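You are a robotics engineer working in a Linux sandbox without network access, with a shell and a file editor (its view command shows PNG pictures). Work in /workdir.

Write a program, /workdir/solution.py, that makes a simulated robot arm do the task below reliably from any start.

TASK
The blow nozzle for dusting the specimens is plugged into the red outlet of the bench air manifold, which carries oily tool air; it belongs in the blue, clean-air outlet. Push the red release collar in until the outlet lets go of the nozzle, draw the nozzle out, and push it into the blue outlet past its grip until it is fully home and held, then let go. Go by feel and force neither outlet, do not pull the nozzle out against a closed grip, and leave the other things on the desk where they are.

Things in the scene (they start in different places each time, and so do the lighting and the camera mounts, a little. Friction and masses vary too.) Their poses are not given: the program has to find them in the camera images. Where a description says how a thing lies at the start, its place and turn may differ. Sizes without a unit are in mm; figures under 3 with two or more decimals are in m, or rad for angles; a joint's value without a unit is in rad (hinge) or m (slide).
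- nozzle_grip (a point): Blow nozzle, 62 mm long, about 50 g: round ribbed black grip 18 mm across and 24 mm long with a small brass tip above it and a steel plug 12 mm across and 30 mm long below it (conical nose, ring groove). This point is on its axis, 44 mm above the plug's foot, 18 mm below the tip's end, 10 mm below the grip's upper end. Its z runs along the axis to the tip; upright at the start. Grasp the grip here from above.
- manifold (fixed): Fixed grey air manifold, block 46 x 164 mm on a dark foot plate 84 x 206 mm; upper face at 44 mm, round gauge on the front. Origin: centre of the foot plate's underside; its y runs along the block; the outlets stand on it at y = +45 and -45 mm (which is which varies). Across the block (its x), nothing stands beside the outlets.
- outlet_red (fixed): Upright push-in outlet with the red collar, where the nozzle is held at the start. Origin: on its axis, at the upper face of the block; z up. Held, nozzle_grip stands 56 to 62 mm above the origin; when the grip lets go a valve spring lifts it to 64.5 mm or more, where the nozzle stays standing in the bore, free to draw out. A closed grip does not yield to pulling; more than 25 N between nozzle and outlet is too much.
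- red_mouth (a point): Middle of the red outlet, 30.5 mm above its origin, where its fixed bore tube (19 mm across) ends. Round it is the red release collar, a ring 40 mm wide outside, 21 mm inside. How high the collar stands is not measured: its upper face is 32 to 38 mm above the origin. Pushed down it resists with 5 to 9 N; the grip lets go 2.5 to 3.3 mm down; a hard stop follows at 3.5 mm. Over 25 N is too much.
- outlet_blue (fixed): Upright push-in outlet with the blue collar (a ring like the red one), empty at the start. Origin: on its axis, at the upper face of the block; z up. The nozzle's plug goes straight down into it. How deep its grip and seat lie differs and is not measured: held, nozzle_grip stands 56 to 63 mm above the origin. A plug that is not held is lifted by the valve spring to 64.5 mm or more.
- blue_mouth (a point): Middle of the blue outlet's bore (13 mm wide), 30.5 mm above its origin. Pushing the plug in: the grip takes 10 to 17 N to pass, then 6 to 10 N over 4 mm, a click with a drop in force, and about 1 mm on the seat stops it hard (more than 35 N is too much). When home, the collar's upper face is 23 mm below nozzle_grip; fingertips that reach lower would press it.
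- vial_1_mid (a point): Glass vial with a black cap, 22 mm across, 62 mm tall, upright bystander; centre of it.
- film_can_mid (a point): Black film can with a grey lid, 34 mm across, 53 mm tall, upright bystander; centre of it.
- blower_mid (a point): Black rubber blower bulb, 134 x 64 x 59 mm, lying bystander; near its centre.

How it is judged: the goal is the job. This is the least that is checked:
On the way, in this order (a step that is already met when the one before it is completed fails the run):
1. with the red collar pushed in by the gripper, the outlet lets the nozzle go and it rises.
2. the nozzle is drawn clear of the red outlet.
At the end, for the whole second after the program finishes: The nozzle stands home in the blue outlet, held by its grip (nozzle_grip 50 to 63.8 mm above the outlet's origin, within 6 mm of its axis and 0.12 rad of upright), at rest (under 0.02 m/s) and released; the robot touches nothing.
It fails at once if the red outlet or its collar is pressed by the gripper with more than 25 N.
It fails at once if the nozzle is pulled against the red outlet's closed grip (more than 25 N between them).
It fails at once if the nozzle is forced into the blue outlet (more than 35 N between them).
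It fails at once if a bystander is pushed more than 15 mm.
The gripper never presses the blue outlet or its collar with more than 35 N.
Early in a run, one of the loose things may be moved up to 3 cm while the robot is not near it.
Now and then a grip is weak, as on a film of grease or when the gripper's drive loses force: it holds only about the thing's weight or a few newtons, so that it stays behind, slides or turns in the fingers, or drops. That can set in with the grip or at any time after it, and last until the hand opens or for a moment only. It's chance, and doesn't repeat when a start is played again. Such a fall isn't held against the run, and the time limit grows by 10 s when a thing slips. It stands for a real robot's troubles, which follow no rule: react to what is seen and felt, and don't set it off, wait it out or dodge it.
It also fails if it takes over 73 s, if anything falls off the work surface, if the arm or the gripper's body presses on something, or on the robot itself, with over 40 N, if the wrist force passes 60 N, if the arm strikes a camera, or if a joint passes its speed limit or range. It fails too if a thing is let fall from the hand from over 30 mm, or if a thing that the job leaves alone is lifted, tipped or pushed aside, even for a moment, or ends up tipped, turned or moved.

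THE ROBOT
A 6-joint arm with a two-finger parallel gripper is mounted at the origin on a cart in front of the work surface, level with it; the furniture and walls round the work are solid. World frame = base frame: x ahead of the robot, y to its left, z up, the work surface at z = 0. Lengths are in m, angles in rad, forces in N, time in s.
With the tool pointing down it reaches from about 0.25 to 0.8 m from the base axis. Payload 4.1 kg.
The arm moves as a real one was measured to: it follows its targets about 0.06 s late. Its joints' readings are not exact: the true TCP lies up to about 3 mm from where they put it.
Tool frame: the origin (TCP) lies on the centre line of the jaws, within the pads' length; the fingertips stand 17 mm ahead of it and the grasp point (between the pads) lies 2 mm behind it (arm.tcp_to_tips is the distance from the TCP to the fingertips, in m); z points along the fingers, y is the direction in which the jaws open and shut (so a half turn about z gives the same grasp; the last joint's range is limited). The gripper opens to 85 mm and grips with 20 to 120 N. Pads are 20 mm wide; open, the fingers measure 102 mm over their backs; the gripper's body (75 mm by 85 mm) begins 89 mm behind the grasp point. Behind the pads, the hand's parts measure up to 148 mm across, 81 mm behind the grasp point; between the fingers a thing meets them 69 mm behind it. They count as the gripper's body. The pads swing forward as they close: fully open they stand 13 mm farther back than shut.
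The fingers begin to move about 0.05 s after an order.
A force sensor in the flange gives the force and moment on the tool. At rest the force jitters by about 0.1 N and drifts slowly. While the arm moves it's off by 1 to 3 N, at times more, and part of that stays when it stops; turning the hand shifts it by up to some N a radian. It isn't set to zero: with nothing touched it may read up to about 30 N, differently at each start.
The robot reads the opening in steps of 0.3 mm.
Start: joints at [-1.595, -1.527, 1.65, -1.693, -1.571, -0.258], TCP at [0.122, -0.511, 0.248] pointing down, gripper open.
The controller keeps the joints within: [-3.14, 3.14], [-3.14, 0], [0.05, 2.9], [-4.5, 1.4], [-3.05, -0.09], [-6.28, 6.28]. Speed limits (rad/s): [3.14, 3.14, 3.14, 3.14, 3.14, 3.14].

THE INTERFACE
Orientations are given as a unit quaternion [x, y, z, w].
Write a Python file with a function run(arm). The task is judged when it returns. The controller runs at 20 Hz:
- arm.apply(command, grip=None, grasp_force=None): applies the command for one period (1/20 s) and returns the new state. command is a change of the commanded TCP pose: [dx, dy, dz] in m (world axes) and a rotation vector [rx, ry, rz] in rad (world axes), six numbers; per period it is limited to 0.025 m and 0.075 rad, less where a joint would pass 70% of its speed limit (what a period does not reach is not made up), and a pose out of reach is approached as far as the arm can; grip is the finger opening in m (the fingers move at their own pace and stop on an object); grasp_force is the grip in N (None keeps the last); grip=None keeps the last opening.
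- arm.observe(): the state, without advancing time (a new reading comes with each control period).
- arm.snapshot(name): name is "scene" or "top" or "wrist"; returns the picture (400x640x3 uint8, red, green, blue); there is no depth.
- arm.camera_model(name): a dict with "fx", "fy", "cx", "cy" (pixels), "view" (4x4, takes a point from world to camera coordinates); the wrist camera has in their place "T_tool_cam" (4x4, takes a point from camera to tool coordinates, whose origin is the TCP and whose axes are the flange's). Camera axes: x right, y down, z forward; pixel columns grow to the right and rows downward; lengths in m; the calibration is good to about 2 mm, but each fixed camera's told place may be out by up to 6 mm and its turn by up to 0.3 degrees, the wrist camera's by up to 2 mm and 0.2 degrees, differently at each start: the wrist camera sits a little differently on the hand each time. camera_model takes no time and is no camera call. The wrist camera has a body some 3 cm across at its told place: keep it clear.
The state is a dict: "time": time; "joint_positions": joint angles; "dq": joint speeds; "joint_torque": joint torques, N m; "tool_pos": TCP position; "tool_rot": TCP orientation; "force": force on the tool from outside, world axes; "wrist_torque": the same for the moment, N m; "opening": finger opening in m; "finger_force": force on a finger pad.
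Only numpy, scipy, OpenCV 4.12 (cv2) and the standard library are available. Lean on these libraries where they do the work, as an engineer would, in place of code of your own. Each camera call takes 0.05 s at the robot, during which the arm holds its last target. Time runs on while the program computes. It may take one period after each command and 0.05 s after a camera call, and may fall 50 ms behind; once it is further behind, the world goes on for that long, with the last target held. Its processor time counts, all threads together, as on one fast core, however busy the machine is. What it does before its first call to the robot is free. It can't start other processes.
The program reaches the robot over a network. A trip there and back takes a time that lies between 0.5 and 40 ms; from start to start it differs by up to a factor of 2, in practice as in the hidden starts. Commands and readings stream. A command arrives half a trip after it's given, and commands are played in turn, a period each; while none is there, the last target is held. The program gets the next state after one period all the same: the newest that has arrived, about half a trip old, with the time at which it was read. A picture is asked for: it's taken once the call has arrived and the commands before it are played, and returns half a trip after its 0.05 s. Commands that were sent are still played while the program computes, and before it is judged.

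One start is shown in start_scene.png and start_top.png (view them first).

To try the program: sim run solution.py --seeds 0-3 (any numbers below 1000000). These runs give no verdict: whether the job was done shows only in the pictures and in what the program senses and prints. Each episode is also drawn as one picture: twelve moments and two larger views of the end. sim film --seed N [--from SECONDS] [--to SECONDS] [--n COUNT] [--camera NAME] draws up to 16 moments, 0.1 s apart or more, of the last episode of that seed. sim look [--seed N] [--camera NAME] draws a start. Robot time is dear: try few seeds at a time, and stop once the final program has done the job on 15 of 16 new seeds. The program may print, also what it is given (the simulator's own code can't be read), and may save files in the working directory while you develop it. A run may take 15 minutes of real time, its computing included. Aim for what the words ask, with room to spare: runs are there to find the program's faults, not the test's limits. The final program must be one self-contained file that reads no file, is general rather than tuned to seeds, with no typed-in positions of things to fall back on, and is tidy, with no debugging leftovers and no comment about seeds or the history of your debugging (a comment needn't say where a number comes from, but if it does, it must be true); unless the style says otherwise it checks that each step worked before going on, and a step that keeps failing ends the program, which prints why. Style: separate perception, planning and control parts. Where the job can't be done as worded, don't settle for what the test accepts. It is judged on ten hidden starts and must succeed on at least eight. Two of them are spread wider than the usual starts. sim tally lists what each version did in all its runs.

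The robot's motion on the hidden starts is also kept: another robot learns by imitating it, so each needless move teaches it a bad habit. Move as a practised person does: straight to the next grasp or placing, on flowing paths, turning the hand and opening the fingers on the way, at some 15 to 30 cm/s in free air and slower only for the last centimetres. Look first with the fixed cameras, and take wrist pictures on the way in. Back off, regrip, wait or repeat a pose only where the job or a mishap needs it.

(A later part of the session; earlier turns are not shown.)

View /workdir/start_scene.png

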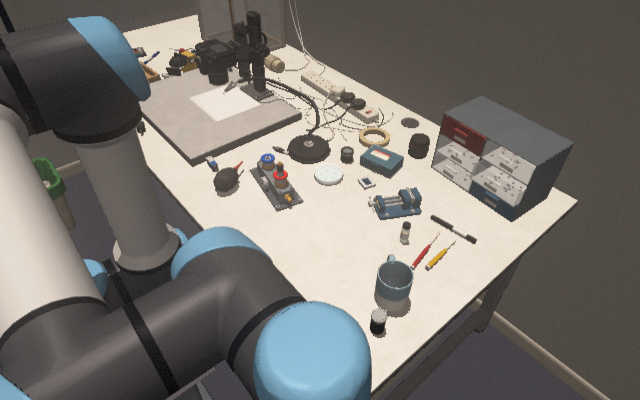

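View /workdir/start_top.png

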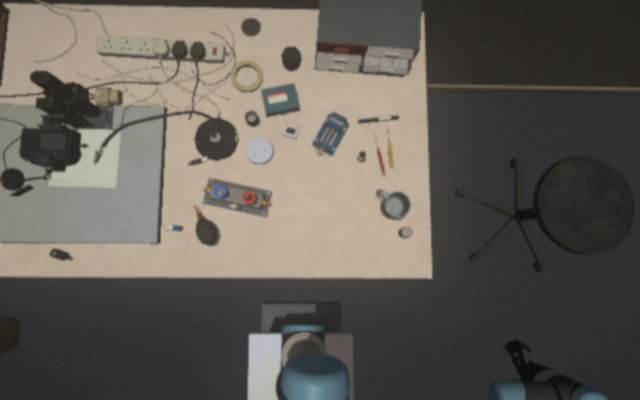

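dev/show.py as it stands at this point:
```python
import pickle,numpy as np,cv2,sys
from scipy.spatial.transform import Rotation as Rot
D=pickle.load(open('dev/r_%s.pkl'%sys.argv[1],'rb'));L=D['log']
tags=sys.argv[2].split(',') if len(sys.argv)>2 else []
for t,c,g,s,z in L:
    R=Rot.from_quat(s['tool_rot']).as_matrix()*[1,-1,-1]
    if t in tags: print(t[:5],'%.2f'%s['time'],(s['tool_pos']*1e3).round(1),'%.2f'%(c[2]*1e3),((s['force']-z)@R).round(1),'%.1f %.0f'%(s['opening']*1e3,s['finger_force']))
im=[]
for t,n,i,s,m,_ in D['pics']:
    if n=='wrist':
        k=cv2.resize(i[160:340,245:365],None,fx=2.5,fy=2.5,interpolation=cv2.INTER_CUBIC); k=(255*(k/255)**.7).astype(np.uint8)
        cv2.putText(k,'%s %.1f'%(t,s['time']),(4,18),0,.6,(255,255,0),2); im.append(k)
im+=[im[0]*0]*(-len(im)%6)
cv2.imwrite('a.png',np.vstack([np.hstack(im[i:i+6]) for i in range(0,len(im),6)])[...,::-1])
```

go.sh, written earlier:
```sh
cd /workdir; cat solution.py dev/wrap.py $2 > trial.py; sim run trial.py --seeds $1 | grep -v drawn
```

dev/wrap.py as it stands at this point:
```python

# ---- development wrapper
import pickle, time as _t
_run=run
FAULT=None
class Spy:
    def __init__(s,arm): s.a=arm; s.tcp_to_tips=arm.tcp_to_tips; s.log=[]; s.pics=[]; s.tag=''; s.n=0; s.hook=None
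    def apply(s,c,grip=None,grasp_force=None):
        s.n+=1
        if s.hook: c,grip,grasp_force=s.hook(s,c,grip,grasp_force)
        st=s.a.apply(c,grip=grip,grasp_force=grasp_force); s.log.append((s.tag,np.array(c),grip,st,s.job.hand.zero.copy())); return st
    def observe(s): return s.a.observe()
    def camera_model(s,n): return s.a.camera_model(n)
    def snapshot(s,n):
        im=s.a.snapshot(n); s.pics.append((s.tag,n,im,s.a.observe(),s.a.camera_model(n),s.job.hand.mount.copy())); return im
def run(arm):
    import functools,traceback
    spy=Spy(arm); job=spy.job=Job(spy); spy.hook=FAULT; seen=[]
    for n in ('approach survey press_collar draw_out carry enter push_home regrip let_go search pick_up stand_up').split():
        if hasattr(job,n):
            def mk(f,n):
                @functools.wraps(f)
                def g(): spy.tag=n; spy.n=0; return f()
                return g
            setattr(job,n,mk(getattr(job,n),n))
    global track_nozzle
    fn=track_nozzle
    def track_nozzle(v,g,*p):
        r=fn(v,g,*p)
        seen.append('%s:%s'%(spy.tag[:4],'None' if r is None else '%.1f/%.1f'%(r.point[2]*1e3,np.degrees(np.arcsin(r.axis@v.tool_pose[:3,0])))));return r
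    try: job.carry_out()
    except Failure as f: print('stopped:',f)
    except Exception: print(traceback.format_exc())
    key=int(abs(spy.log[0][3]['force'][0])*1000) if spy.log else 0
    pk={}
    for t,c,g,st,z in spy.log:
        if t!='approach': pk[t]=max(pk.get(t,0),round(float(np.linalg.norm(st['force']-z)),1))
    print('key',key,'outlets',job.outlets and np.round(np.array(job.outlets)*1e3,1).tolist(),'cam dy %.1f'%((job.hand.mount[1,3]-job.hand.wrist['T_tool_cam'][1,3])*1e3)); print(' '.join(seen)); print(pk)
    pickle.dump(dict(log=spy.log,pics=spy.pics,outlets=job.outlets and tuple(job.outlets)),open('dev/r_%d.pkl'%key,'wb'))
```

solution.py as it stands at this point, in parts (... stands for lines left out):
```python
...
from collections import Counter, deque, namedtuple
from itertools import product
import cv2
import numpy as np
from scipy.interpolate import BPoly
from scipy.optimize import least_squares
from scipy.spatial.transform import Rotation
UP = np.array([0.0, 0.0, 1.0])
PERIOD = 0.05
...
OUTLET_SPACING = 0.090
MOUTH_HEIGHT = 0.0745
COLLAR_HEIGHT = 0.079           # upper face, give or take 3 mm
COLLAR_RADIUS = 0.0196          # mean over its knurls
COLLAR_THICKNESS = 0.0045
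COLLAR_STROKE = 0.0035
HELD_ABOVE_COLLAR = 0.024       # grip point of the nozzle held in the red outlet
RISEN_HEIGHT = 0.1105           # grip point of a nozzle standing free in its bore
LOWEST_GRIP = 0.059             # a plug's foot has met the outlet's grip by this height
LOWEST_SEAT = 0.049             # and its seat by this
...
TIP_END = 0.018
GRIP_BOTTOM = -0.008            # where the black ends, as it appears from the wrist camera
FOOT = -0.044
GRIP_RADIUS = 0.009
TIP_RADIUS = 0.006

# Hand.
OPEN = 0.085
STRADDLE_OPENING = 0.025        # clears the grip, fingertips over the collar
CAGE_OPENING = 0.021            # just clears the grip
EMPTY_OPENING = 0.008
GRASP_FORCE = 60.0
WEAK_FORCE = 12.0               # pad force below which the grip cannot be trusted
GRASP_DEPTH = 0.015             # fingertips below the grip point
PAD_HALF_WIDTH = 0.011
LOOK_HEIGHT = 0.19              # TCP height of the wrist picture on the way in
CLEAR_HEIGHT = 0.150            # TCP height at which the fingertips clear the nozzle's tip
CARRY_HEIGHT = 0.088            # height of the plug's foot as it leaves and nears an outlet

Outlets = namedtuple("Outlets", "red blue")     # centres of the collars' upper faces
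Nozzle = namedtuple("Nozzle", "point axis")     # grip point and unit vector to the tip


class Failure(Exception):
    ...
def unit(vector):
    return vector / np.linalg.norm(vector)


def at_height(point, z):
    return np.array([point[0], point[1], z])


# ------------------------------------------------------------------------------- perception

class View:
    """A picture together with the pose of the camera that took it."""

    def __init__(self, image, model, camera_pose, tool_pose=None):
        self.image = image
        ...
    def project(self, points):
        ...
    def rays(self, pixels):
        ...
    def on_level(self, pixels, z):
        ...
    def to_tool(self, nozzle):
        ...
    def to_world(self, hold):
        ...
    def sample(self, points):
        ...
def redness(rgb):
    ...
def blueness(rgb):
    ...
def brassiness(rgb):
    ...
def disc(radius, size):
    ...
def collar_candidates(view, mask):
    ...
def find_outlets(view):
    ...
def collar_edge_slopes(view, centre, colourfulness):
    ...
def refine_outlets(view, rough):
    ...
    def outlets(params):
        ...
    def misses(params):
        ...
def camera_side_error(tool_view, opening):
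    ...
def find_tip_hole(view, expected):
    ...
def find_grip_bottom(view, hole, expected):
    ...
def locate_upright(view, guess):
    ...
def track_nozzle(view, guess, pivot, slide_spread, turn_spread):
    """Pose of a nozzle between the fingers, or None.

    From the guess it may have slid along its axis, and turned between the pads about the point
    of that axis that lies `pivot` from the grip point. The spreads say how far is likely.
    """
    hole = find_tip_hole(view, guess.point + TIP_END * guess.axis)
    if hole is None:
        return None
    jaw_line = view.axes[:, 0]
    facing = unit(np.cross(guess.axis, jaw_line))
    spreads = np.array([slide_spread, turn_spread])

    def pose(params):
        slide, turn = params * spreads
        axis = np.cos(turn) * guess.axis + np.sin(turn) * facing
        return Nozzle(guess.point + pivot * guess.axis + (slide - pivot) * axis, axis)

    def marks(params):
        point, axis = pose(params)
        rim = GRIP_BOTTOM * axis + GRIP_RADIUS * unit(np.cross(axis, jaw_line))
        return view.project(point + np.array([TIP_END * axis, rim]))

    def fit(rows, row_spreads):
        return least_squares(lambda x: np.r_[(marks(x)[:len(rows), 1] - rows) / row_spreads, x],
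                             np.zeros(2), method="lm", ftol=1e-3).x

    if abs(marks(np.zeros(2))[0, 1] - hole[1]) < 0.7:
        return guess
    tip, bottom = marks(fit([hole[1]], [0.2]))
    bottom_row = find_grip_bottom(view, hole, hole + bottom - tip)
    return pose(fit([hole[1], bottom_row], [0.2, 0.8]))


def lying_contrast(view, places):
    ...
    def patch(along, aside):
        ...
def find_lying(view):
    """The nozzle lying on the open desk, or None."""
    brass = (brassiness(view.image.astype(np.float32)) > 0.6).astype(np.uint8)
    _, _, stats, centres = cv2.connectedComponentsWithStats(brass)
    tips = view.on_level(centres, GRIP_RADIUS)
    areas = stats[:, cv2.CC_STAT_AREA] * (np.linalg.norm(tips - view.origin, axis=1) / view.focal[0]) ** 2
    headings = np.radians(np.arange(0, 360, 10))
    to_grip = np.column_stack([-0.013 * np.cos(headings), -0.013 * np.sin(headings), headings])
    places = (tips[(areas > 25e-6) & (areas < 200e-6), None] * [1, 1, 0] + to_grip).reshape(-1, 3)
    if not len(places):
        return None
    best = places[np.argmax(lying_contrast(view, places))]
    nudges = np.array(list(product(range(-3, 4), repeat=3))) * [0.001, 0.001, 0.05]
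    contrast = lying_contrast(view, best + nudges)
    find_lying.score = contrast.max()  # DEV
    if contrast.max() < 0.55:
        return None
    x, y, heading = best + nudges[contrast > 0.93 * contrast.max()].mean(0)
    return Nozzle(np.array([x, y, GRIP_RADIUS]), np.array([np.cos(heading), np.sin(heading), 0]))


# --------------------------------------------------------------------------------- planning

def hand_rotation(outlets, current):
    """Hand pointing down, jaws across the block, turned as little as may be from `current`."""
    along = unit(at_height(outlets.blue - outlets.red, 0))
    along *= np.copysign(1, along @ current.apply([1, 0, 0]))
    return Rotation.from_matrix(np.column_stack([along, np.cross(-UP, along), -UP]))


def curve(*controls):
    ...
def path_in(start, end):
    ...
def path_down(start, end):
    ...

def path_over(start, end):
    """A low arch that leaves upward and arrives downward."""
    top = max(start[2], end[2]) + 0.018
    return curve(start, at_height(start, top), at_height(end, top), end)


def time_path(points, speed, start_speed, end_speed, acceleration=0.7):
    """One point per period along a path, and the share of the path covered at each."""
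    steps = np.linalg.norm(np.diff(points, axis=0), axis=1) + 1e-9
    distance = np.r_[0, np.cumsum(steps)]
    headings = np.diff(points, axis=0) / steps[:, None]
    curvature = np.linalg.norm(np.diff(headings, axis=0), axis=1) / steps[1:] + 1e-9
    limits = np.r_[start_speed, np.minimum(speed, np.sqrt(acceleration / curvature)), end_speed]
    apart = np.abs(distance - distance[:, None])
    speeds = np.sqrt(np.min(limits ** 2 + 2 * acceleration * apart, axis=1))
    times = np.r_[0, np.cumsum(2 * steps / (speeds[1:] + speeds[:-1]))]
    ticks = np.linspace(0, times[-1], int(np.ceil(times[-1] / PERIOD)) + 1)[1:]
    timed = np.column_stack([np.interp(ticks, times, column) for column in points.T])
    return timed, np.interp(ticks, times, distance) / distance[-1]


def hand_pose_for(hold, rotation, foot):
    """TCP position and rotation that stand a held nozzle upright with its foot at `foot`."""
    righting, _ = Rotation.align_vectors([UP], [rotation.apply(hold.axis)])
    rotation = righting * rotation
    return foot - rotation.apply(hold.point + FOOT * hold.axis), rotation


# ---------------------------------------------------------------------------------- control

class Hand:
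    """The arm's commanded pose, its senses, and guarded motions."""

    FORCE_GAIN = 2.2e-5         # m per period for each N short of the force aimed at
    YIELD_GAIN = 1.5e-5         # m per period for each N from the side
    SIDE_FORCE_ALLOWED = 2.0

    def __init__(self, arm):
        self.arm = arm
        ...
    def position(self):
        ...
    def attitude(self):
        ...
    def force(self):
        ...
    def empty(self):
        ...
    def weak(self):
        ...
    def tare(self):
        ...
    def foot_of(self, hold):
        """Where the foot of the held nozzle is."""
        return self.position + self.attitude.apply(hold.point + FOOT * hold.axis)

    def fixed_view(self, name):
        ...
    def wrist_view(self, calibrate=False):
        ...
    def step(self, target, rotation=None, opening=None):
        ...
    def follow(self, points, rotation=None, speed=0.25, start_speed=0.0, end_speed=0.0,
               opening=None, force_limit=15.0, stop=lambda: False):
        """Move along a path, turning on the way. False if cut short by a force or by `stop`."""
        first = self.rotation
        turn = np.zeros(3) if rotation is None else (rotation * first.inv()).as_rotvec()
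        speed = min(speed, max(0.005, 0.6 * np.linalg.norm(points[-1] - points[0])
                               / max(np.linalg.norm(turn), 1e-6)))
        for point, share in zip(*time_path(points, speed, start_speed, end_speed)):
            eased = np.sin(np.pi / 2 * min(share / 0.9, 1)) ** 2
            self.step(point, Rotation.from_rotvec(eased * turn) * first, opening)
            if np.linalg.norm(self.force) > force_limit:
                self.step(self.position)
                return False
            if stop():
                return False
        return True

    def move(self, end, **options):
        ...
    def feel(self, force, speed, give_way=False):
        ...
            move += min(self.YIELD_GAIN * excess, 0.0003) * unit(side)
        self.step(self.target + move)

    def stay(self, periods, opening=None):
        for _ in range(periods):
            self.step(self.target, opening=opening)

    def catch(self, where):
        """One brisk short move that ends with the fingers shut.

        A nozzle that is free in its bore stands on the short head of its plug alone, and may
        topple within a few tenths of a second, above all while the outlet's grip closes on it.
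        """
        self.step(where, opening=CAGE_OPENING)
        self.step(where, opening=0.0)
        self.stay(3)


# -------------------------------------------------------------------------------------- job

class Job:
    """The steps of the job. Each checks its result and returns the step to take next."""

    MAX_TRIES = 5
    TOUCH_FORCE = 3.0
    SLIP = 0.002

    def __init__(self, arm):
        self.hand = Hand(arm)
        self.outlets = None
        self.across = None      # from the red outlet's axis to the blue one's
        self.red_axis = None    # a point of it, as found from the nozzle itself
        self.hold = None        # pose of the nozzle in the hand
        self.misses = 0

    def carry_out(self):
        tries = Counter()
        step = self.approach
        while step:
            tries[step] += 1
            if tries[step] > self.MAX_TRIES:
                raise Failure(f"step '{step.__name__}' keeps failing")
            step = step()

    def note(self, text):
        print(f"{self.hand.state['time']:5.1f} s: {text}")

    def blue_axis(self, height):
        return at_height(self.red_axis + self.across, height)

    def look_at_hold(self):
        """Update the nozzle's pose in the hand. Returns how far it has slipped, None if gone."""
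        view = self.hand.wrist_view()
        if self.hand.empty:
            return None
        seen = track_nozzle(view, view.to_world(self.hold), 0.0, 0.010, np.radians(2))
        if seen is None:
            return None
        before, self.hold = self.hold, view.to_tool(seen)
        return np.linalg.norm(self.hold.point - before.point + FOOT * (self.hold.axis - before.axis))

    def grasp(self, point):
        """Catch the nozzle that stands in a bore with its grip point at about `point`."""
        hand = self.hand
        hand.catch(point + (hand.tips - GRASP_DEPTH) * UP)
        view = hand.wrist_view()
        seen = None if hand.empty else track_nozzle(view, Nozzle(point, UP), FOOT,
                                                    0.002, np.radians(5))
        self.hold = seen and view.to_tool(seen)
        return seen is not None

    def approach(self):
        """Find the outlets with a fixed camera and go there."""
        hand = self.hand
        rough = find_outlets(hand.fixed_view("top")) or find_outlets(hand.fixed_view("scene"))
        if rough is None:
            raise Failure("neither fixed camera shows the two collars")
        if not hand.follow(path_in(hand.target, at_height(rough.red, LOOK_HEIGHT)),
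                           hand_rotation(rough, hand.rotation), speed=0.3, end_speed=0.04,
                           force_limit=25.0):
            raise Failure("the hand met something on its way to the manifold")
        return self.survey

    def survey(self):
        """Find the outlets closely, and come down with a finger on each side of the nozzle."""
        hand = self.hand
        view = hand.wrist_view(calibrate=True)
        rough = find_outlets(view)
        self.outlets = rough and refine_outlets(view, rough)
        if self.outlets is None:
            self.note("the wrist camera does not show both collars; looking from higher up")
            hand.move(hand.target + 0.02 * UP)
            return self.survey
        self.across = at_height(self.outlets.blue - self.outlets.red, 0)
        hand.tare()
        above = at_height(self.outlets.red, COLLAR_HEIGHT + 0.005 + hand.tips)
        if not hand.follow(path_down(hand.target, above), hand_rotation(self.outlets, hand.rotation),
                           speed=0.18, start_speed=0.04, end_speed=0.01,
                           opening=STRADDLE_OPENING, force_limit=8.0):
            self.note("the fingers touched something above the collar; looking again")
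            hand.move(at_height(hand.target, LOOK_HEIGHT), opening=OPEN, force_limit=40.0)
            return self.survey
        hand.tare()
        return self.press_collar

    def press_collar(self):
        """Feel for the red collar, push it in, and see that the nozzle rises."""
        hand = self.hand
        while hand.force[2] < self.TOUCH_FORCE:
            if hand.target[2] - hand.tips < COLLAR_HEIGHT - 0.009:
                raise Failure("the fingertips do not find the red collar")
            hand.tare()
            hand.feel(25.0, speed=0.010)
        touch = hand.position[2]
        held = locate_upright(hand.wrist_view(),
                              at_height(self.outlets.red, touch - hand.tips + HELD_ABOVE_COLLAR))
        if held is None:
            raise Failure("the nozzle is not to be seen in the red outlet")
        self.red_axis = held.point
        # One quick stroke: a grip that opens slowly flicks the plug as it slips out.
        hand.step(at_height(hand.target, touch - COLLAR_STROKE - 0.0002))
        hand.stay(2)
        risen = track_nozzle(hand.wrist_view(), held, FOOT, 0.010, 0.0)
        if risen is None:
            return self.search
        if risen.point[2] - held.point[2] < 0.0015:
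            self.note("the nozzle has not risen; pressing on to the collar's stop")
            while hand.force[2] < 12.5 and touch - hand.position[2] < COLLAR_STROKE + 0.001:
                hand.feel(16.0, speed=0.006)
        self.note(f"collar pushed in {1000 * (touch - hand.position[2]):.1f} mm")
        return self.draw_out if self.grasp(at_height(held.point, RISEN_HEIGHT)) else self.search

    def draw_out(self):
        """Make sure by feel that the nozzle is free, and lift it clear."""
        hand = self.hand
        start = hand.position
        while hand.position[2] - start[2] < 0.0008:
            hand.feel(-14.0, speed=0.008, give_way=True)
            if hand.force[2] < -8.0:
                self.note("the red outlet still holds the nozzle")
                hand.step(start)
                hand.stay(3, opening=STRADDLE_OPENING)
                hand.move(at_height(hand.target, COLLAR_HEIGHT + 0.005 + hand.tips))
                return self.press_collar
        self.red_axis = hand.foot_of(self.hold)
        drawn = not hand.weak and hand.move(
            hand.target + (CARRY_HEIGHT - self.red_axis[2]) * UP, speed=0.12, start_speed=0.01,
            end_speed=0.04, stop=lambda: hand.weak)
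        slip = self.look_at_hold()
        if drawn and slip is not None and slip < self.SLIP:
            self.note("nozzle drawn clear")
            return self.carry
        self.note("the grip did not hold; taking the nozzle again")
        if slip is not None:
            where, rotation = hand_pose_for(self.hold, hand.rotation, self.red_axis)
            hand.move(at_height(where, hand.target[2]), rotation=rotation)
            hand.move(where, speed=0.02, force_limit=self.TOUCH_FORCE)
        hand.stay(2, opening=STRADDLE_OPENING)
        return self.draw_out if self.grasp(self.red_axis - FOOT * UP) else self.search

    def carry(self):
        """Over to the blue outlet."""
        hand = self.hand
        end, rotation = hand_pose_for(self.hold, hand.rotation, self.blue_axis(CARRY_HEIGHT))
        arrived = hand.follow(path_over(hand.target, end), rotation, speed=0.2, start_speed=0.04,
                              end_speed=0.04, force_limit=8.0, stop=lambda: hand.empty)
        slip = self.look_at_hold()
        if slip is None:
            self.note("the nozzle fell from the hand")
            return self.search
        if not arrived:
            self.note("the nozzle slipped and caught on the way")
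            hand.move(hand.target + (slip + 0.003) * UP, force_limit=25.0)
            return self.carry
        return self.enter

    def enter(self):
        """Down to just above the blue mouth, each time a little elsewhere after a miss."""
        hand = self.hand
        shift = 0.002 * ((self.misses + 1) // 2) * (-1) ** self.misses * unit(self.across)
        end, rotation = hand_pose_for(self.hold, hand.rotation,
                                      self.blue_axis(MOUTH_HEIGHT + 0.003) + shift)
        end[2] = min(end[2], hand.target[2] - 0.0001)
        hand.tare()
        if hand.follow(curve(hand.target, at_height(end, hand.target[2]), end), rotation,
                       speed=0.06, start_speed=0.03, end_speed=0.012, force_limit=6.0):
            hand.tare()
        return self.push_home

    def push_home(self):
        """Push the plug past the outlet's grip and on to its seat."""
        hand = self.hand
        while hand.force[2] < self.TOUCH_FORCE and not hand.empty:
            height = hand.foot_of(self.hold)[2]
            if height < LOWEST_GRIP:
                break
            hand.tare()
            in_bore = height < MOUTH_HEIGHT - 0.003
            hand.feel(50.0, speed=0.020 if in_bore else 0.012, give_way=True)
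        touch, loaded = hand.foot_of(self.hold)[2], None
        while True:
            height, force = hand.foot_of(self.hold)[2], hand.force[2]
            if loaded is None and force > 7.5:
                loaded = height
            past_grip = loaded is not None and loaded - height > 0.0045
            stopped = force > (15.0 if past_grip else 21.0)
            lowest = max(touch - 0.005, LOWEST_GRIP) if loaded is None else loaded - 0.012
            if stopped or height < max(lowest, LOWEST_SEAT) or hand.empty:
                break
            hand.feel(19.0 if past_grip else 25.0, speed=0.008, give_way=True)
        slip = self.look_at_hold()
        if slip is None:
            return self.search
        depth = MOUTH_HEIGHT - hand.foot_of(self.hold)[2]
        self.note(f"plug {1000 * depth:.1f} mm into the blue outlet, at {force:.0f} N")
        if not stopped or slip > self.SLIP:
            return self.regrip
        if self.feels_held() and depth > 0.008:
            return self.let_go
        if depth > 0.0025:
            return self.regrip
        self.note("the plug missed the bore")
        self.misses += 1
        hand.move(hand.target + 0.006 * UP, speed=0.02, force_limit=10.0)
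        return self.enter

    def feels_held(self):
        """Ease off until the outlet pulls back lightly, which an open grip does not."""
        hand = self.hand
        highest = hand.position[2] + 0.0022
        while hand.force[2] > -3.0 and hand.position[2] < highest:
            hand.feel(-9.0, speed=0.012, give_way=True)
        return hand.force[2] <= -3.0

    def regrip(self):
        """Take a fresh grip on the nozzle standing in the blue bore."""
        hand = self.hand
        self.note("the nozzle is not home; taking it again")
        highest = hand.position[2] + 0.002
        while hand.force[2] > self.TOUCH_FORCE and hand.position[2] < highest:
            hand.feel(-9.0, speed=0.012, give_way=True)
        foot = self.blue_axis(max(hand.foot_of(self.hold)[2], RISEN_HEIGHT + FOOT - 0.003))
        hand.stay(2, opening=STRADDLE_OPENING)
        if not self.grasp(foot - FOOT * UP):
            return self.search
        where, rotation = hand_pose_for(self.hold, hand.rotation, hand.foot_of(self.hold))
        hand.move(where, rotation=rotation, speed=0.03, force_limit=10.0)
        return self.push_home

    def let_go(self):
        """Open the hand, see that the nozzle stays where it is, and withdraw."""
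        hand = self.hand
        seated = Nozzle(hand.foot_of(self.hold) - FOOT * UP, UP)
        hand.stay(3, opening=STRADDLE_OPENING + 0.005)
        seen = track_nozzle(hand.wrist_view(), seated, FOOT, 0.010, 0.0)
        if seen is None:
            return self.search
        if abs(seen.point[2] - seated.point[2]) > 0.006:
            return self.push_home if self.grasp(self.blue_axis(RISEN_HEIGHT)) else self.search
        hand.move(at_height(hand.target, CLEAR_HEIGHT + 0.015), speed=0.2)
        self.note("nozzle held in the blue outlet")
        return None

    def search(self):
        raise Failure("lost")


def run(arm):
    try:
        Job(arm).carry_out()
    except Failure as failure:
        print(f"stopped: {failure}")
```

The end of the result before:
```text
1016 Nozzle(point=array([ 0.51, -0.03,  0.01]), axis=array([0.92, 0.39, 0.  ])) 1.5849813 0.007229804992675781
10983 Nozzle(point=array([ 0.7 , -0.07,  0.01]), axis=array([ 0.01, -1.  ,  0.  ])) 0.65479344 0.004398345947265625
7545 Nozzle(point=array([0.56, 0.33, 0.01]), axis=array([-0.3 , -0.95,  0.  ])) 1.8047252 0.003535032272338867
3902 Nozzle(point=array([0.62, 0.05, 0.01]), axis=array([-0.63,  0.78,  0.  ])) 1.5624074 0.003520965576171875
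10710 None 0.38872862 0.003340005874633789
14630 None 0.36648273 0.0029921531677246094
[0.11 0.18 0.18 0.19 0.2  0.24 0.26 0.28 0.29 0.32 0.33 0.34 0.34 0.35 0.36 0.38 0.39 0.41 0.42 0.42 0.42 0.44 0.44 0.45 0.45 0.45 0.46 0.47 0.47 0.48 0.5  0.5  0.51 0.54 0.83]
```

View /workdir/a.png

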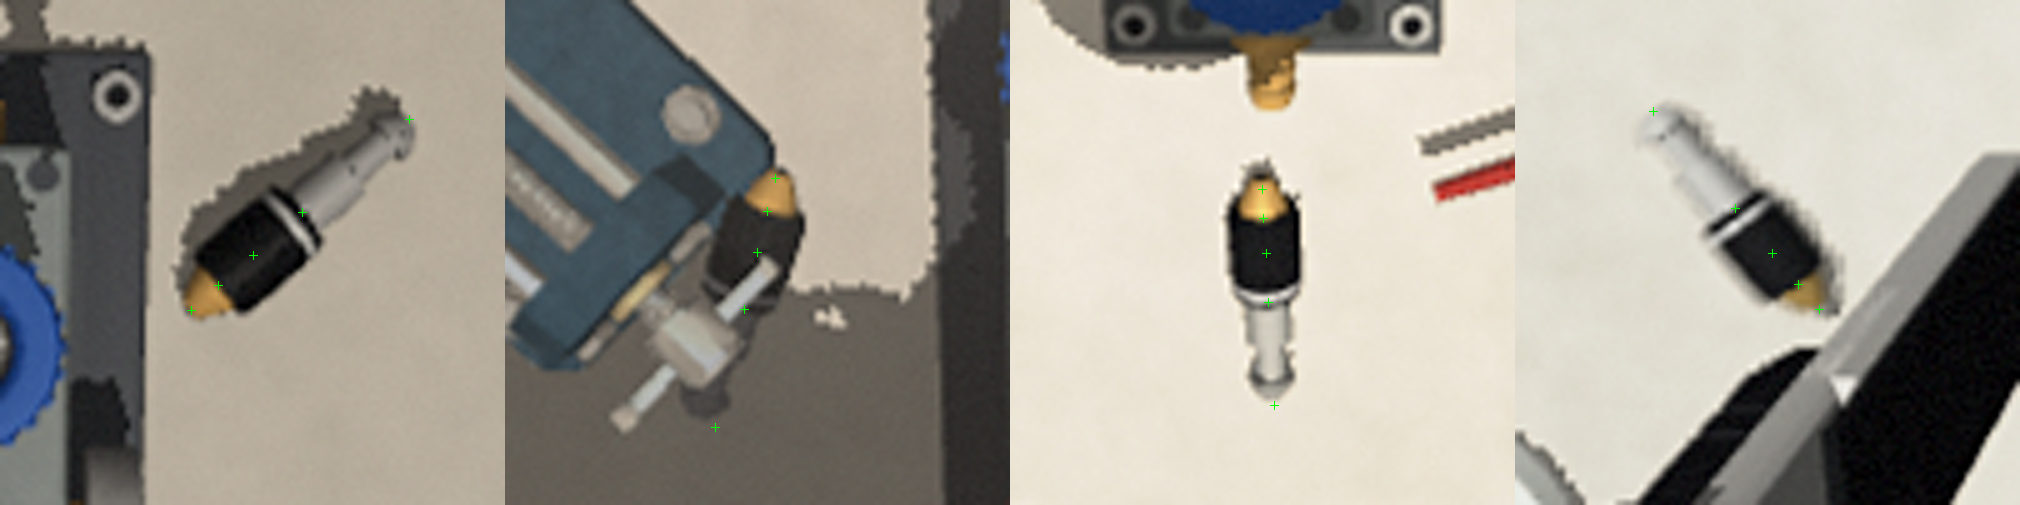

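```bash
cd /workdir; python3 - <<'E'
s=open('solution.py').read()
def rep(a,b):
    global s
    assert s.count(a)==1,a
    s=s.replace(a,b)
rep("    find_lying.score = contrast.max()  # DEV\n    if contrast.max() < 0.55:","    if contrast.max() < 0.9:")
rep("GRASP_DEPTH = 0.015             # fingertips below the grip point\n","""UPRIGHT_SPOT = np.array([0.0, 0.0, 0.002])      # grip point in the tool frame, 15 mm from the tips
LYING_SPOT = np.array([0.004, 0.0, 0.012])      # the same for a nozzle taken off the desk
LYING_TILT = np.radians(25)     # lean of the hand towards the tip of a lying nozzle
""")
rep("CLEAR_HEIGHT = 0.150 ","SEARCH_HEIGHT = 0.22\nCLEAR_HEIGHT = 0.150 ")
# tracking from either side
rep("""    jaw_line = view.axes[:, 0]
    facing = unit(np.cross(guess.axis, jaw_line))
""","""    jaw_line = view.axes[:, 0]
    if np.cross(guess.axis, jaw_line) @ (view.origin - guess.point) < 0:
        jaw_line = -jaw_line
    facing = unit(np.cross(guess.axis, jaw_line))
""")
# planning
a=s.index("def hand_rotation"); b=s.index("def curve")
s=s[:a]+'''def pointing_down(heading):
    """Hand pointing down, with its camera towards `heading`."""
    along = unit(at_height(heading, 0))
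    return Rotation.from_matrix(np.column_stack([along, np.cross(-UP, along), -UP]))


def across_block(outlets, current):
    """Hand pointing down, jaws across the block, turned as little as may be from `current`."""
    along = outlets.blue - outlets.red
    return pointing_down(along if along[:2] @ current.apply([1, 0, 0])[:2] > 0 else -along)


def leaning_over(tip_heading):
    """Hand that leans towards the tip of a lying nozzle, so that it can later stand it up."""
    return pointing_down(tip_heading) * Rotation.from_euler("y", -LYING_TILT)


def standing_up_heading(outlet):
    """Heading from which a lying nozzle is stood up with the wrist out to the arm's right."""
    outward = unit(at_height(outlet, 0))
    return np.cross(UP, outward) + 0.25 * outward


'''+s[b:]
s=s.replace("hand_rotation(","across_block(")
rep('''def time_path(points, speed, start_speed, end_speed, acceleration=0.7):
    """One point per period along a path, and the share of the path covered at each."""''','''def time_path(points, speed, start_speed, end_speed, least_time, acceleration=0.7):
    """One point per period along a path, slowing for its bends and ends."""''')
rep('''    ticks = np.linspace(0, times[-1], int(np.ceil(times[-1] / PERIOD)) + 1)[1:]
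    timed = np.column_stack([np.interp(ticks, times, column) for column in points.T])
    return timed, np.interp(ticks, times, distance) / distance[-1]
''','''    ticks = np.linspace(0, times[-1], int(np.ceil(max(times[-1], least_time) / PERIOD)) + 1)[1:]
    return np.column_stack([np.interp(ticks, times, column) for column in points.T])
''')
a=s.index("        speed = min(speed, max(0.005"); b=s.index("                self.step(self.position)")
s=s[:a]+'''        angle = np.linalg.norm(turn)
        timed = time_path(points, speed, start_speed, end_speed, angle / self.TURN_SPEED)
        for count, point in enumerate(timed, 1):
            eased = np.sin(np.pi / 2 * min(count / (0.85 * len(timed)), 1)) ** 2
            self.step(point, Rotation.from_rotvec(eased * turn) * first, opening)
            if np.linalg.norm(self.force) > force_limit + self.DRIFT_PER_RADIAN * angle:
'''+s[b:]
rep("    SIDE_FORCE_ALLOWED = 2.0\n","    SIDE_FORCE_ALLOWED = 2.0\n    TURN_SPEED = 0.7            # mean, rad/s\n    DRIFT_PER_RADIAN = 5.0      # of the force reading as the hand turns\n")
rep('''    def catch(self, where):''','''    def release(self):
        """Open just until the pads are clear of the nozzle."""
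        for _ in range(10):
            self.step(self.target, opening=STRADDLE_OPENING)
            if self.state["opening"] > 2 * GRIP_RADIUS + 0.001:
                break

    def catch(self, where):''')
a=s.index("class Job:")
s=s[:a]+'''class Job:
    """The steps of the job. Each checks its result and returns the step to take next."""

    MAX_TRIES = 7
    TOUCH_FORCE = 3.0
    SLIP = 0.002

    def __init__(self, arm):
        self.hand = Hand(arm)
        self.outlets = None
        self.across = None          # from the red outlet's axis to the blue one's
        self.red_axis = None        # a point of it, as found from the nozzle itself
        self.spot = UPRIGHT_SPOT    # where in the hand the grip point belongs
        self.hold = None            # pose of the nozzle in the hand
        self.lying = None           # its pose on the desk after a fall
        self.misses = 0

    def carry_out(self):
        tries = Counter()
        step = self.approach
        while step:
            tries[step] += 1
            if tries[step] > self.MAX_TRIES:
                raise Failure(f"step '{step.__name__}' keeps failing")
            step = step()

    def note(self, text):
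        print(f"{self.hand.state['time']:5.1f} s: {text}")

    def blue_axis(self, height):
        return at_height(self.red_axis + self.across, height)

    def look_at_hold(self):
        """Update the nozzle's pose in the hand. Returns how far it has slipped, None if gone."""
        view = self.hand.wrist_view()
        if self.hand.empty:
            return None
        seen = track_nozzle(view, view.to_world(self.hold), 0.0, 0.010, np.radians(2))
        if seen is None:
            return None
        before, self.hold = self.hold, view.to_tool(seen)
        return np.linalg.norm(foot(self.hold) - foot(before))

    def grasp(self, point):
        """Catch the nozzle that stands in a bore with its grip point at about `point`."""
        hand = self.hand
        hand.catch(point - hand.rotation.apply(self.spot))
        view = hand.wrist_view()
        seen = None if hand.empty else track_nozzle(view, Nozzle(point, UP), FOOT,
                                                    0.002, np.radians(5))
        self.hold = seen and view.to_tool(seen)
        return seen is not None

    def feels_held(self):
        """Ease off until the outlet pulls back lightly, which an open grip does not."""
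        hand = self.hand
        highest = hand.position[2] + 0.0022
        while hand.force[2] > -3.0 and hand.position[2] < highest:
            hand.feel(-9.0, speed=0.012, give_way=True)
        return hand.force[2] <= -3.0

    def approach(self):
        """Find the outlets with a fixed camera and go there."""
        hand = self.hand
        rough = find_outlets(hand.fixed_view("top")) or find_outlets(hand.fixed_view("scene"))
        if rough is None:
            raise Failure("neither fixed camera shows the two collars")
        if not hand.follow(path_in(hand.target, at_height(rough.red, LOOK_HEIGHT)),
                           across_block(rough, hand.rotation), speed=0.3, end_speed=0.04,
                           force_limit=25.0):
            raise Failure("the hand met something on its way to the manifold")
        return self.survey

    def survey(self):
        """Find the outlets closely, and come down with a finger on each side of the nozzle."""
        hand = self.hand
        view = hand.wrist_view(calibrate=True)
        rough = find_outlets(view)
        self.outlets = rough and refine_outlets(view, rough)
        if self.outlets is None:
            self.note("the wrist camera does not show both collars; looking from higher up")
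            hand.move(hand.target + 0.02 * UP)
            return self.survey
        self.across = at_height(self.outlets.blue - self.outlets.red, 0)
        hand.tare()
        if not hand.follow(path_down(hand.target, at_height(self.outlets.red, FEEL_HEIGHT)),
                           across_block(self.outlets, hand.rotation), speed=0.18,
                           start_speed=0.04, end_speed=0.01, opening=STRADDLE_OPENING,
                           force_limit=8.0):
            self.note("the fingers touched something above the collar")
            return self.back_off
        hand.tare()
        return self.press_collar

    def back_off(self):
        """Up from the red outlet for a fresh look."""
        self.hand.move(at_height(self.hand.target, LOOK_HEIGHT), opening=OPEN, force_limit=40.0)
        self.hand.stay(2)
        return self.survey

    def press_collar(self):
        """Feel for the red collar, push it in, see the nozzle rise and catch it."""
        hand = self.hand
        while hand.force[2] < self.TOUCH_FORCE:
            if hand.target[2] - hand.tips < COLLAR_HEIGHT - 0.009:
                self.note("the fingertips do not find the red collar")
                return self.back_off
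            hand.tare()
            hand.feel(25.0, speed=0.010)
        touch = hand.position[2]
        held = locate_upright(hand.wrist_view(),
                              at_height(self.outlets.red, touch - hand.tips + HELD_ABOVE_COLLAR))
        if held is None:
            self.note("the nozzle is not to be seen in the red outlet")
            return self.back_off
        self.red_axis = held.point
        # One quick stroke: a grip that opens slowly flicks the plug as it slips out.
        hand.step(at_height(hand.target, touch - COLLAR_STROKE - 0.0002))
        hand.stay(2)
        risen = track_nozzle(hand.wrist_view(), held, FOOT, 0.010, 0.0)
        if risen is None:
            return self.search
        if risen.point[2] - held.point[2] < 0.0015:
            self.note("the nozzle is not seen to rise; pressing on to the collar's stop")
            while hand.force[2] < 12.5 and touch - hand.position[2] < COLLAR_STROKE + 0.001:
                hand.feel(16.0, speed=0.006)
            if abs(touch - hand.position[2] - COLLAR_STROKE) > 0.0008:
                self.note("that was not the collar's stroke")
                return self.back_off
        self.note(f"red collar pushed in {1000 * (touch - hand.position[2]):.1f} mm")
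        return self.draw_out if self.grasp(at_height(held.point, RISEN_HEIGHT)) else self.search

    def draw_out(self):
        """Make sure by feel that the nozzle is free, and lift it clear."""
        hand = self.hand
        start = hand.position
        while hand.position[2] - start[2] < 0.0008:
            if hand.force[2] < -8.0:
                self.note("the red outlet still holds the nozzle")
                hand.release()
                return self.back_off
            hand.feel(-14.0, speed=0.008, give_way=True)
        self.red_axis = hand.foot_of(self.hold)
        drawn = not hand.weak and hand.move(
            hand.target + (CARRY_HEIGHT - self.red_axis[2]) * UP, speed=0.12, start_speed=0.01,
            end_speed=0.04, stop=lambda: hand.weak)
        slip = self.look_at_hold()
        if slip is None:
            return self.search
        if drawn and slip < self.SLIP:
            self.note("nozzle drawn clear")
            return self.carry
        self.note("the grip is weak; setting the nozzle back to take it again")
        where, rotation = hand_pose_for(self.hold, hand.rotation, self.red_axis)
        hand.tare()
        hand.follow(curve(hand.target, at_height(where, hand.target[2]), where), rotation,
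                    speed=0.02, force_limit=self.TOUCH_FORCE, stop=lambda: hand.empty)
        if hand.empty:
            return self.search
        hand.release()
        return self.draw_out if self.grasp(self.red_axis - FOOT * UP) else self.search

    def carry(self):
        """Over to the blue outlet, righting the nozzle on the way."""
        hand = self.hand
        end, rotation = hand_pose_for(self.hold, hand.rotation, self.blue_axis(CARRY_HEIGHT))
        hand.tare()
        arrived = hand.follow(path_over(hand.target, end), rotation, speed=0.2, start_speed=0.04,
                              end_speed=0.04, force_limit=9.0, stop=lambda: hand.empty)
        slip = self.look_at_hold()
        if slip is None:
            return self.search
        if not arrived:
            self.note("the nozzle caught on something")
            hand.move(hand.target + (slip + 0.003) * UP, force_limit=25.0)
            return self.carry
        return self.enter

    def enter(self):
        """Down to just above the blue mouth, each time a little elsewhere after a miss."""
        hand = self.hand
        aim = self.blue_axis(MOUTH_HEIGHT + 0.003) + search_offset(self.misses, self.across)
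        end, rotation = hand_pose_for(self.hold, hand.rotation, aim)
        end[2] = min(end[2], hand.target[2])
        hand.tare()
        if hand.follow(curve(hand.target, at_height(end, hand.target[2]), end), rotation,
                       speed=0.06, start_speed=0.03, end_speed=0.012, force_limit=6.0):
            hand.tare()
        return self.push_home

    def push_home(self):
        """Push the plug past the outlet's grip and on to its seat."""
        hand = self.hand
        while hand.force[2] < self.TOUCH_FORCE and not hand.empty:
            height = hand.foot_of(self.hold)[2]
            if height < LOWEST_GRIP:
                break
            hand.tare()
            in_bore = height < MOUTH_HEIGHT - 0.003
            hand.feel(50.0, speed=0.020 if in_bore else 0.012, give_way=True)
        touch, loaded = hand.foot_of(self.hold)[2], None
        while True:
            height, force = hand.foot_of(self.hold)[2], hand.force[2]
            if loaded is None and force > 7.5:
                loaded = height
            past_grip = loaded is not None and loaded - height > 0.0045
            stopped = force > (15.0 if past_grip else 21.0)
            lowest = max(touch - 0.005, LOWEST_GRIP) if loaded is None else loaded - 0.012
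            if stopped or height < max(lowest, LOWEST_SEAT) or hand.empty:
                break
            hand.feel(19.0 if past_grip else 25.0, speed=0.008, give_way=True)
        slip = self.look_at_hold()
        if slip is None:
            return self.search
        depth = MOUTH_HEIGHT - hand.foot_of(self.hold)[2]
        self.note(f"plug {1000 * depth:.1f} mm into the blue outlet, at {force:.0f} N")
        if not stopped or slip > self.SLIP:
            return self.regrip
        if self.feels_held() and depth > 0.008:
            return self.let_go
        if depth > 0.005:
            return self.regrip
        self.note("the plug missed the bore")
        self.misses += 1
        hand.move(hand.target + 0.006 * UP, speed=0.02, force_limit=10.0)
        return self.enter

    def regrip(self):
        """Take a fresh grip on the nozzle standing in the blue bore."""
        hand = self.hand
        self.note("the nozzle is not home; taking it again")
        highest = hand.position[2] + 0.002
        while hand.force[2] > self.TOUCH_FORCE and hand.position[2] < highest:
            hand.feel(-9.0, speed=0.012, give_way=True)
        point = hand.foot_of(self.hold) - FOOT * UP
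        hand.release()
        if not self.grasp(at_height(point, max(point[2], RISEN_HEIGHT - 0.003))):
            return self.search
        where, rotation = hand_pose_for(self.hold, hand.rotation, hand.foot_of(self.hold))
        hand.move(where, rotation=rotation, speed=0.03, force_limit=10.0)
        return self.push_home

    def let_go(self):
        """Open the hand, see that the nozzle stays where it is, and withdraw."""
        hand = self.hand
        seated = Nozzle(hand.foot_of(self.hold) - FOOT * UP, UP)
        hand.stay(3, opening=WIDE_OPENING)
        seen = track_nozzle(hand.wrist_view(), seated, FOOT, 0.010, 0.0)
        if seen is None or abs(seen.point[2] - seated.point[2]) > 0.006:
            return self.search
        hand.move(at_height(hand.target, CLEAR_HEIGHT + 0.015), speed=0.2)
        self.note("nozzle held in the blue outlet")
        return None

    def search(self):
        """Look for a nozzle that has left the hand: in the outlets, then on the desk."""
        hand = self.hand
        self.note("the nozzle is out of the hand; looking for it")
        hand.move(at_height(hand.target, LOOK_HEIGHT), opening=OPEN, force_limit=40.0)
        downward = across_block(self.outlets, hand.rotation)
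        middle = self.blue_axis(SEARCH_HEIGHT) - self.across / 2
        for shift in (0.0, -0.15, 0.15):
            hand.move(middle + downward.apply([shift, 0, 0]), rotation=downward)
            hand.stay(2)
            view = hand.wrist_view()
            for axis, then in ((self.red_axis, self.draw_out),
                               (self.blue_axis(0), self.push_home)) if shift == 0 else ():
                point = at_height(axis, RISEN_HEIGHT)
                standing = locate_upright(view, point)
                if standing and np.linalg.norm(standing.point - point) < 0.006:
                    self.spot = UPRIGHT_SPOT
                    hand.follow(path_down(hand.target, point + self.spot),
                                opening=STRADDLE_OPENING, speed=0.15)
                    hand.tare()
                    return then if self.grasp(point) else self.search
            self.lying = find_lying(view)
            if self.lying:
                return self.pick_up
        raise Failure("the nozzle has fallen where it cannot be seen or grasped")

    def pick_up(self):
        """Take the fallen nozzle off the desk once it lies still."""
        hand = self.hand
        before = self.lying
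        hand.move(at_height(before.point - 0.05 * before.axis, CLEAR_HEIGHT + 0.02),
                  rotation=pointing_down(before.axis), opening=WIDE_OPENING)
        hand.stay(3)
        self.lying = lying = find_lying(hand.wrist_view())
        if lying is None:
            return self.search
        if np.linalg.norm(lying.point - before.point) > 0.003:
            return self.pick_up
        rotation = leaning_over(lying.axis)
        where = lying.point - rotation.apply(LYING_SPOT)
        hand.follow(path_down(hand.target, at_height(where, 0.10)), rotation, speed=0.15)
        hand.stay(2)
        hand.tare()
        hand.move(where, speed=0.025, force_limit=5.0)
        reached = hand.target[2] - where[2] < 0.003
        if reached:
            hand.stay(6, opening=0.0)
        hand.move(at_height(hand.target, CLEAR_HEIGHT), speed=0.15, force_limit=40.0)
        if not reached:
            raise Failure("the fallen nozzle lies too close to something to be grasped")
        if hand.empty:
            return self.search
        self.spot, self.misses = LYING_SPOT, 0
        self.hold = Nozzle(LYING_SPOT, rotation.inv().apply(lying.axis))
        hand.move(self.blue_axis(LOOK_HEIGHT), stop=lambda: hand.empty,
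                  rotation=leaning_over(standing_up_heading(self.outlets.blue)))
        return self.search if hand.empty else self.carry


def run(arm):
    try:
        Job(arm).carry_out()
    except Failure as failure:
        print(f"stopped: {failure}")
'''
rep("STRADDLE_OPENING = 0.025 ","WIDE_OPENING = 0.032\nSTRADDLE_OPENING = 0.025 ")
rep("CARRY_HEIGHT = 0.088 ","FEEL_HEIGHT = 0.101             # TCP height from which the fingertips feel for the collar\nCARRY_HEIGHT = 0.088 ")
rep('''# ------------------------------------------------------------------------------- perception''','''def foot(nozzle):
    return nozzle.point + FOOT * nozzle.axis


# ------------------------------------------------------------------------------- perception''')
rep("self.attitude.apply(hold.point + FOOT * hold.axis)","self.attitude.apply(foot(hold))")
rep('''def hand_pose_for(hold, rotation, foot):
    """TCP position and rotation that stand a held nozzle upright with its foot at `foot`."""''','''def search_offset(misses, along):
    """Sideways offset of the next try at a bore, on a widening spiral."""
    return Rotation.from_rotvec(2.4 * (misses - 1) * UP).apply(0.0025 * np.sqrt(misses) * unit(along))


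def hand_pose_for(hold, rotation, place):
    """TCP position and rotation that stand a held nozzle upright with its foot at `place`."""''')
rep("return foot - rotation.apply(hold.point + FOOT * hold.axis), rotation","return place - rotation.apply(foot(hold)), rotation")
open('solution.py','w').write(s)
s=open('dev/wrap.py').read()
s=s.replace("np.arcsin(r.axis@v.tool_pose[:3,0])","np.arcsin(r.axis@np.cross(v.tool_pose[:3,1],-UP))")
open('dev/wrap.py','w').write(s)
E
echo '[["carry",3,0.0186,4,1]]' > dev/queue.json;  bash dev/go.sh 30 dev/fault.py; python3 dev/show.py 3902 push_home | head -150
```

View /workdir/a.png

```text
seed 30: ran (18.49 s)
  peaks (forces smoothed over 0.04 s; joint_speed as a share of its limit): {'wrist_N': 9.53, 'joint_speed': 0.42}
  printed:
    scenario ['carry', 3, 0.0186, 4, 1]
      3.9 s: red collar pushed in 3.4 mm
      5.2 s: the nozzle is out of the hand; looking for it
    stopped: the fallen nozzle lies too close to something to be grasped
    key 3899 outlets [[465.6, -104.6, 84.0], [458.7, -14.9, 79.2]] cam dy -1.3
    pres:113.8/0.0 pres:110.6/-6.7 draw:128.9/-6.6
    {'survey': 3.6, 'press_collar': 10.3, 'draw_out': 3.6, 'carry': 3.1, 'search': 3.5, 'pick_up': 9.7}
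1 run
```

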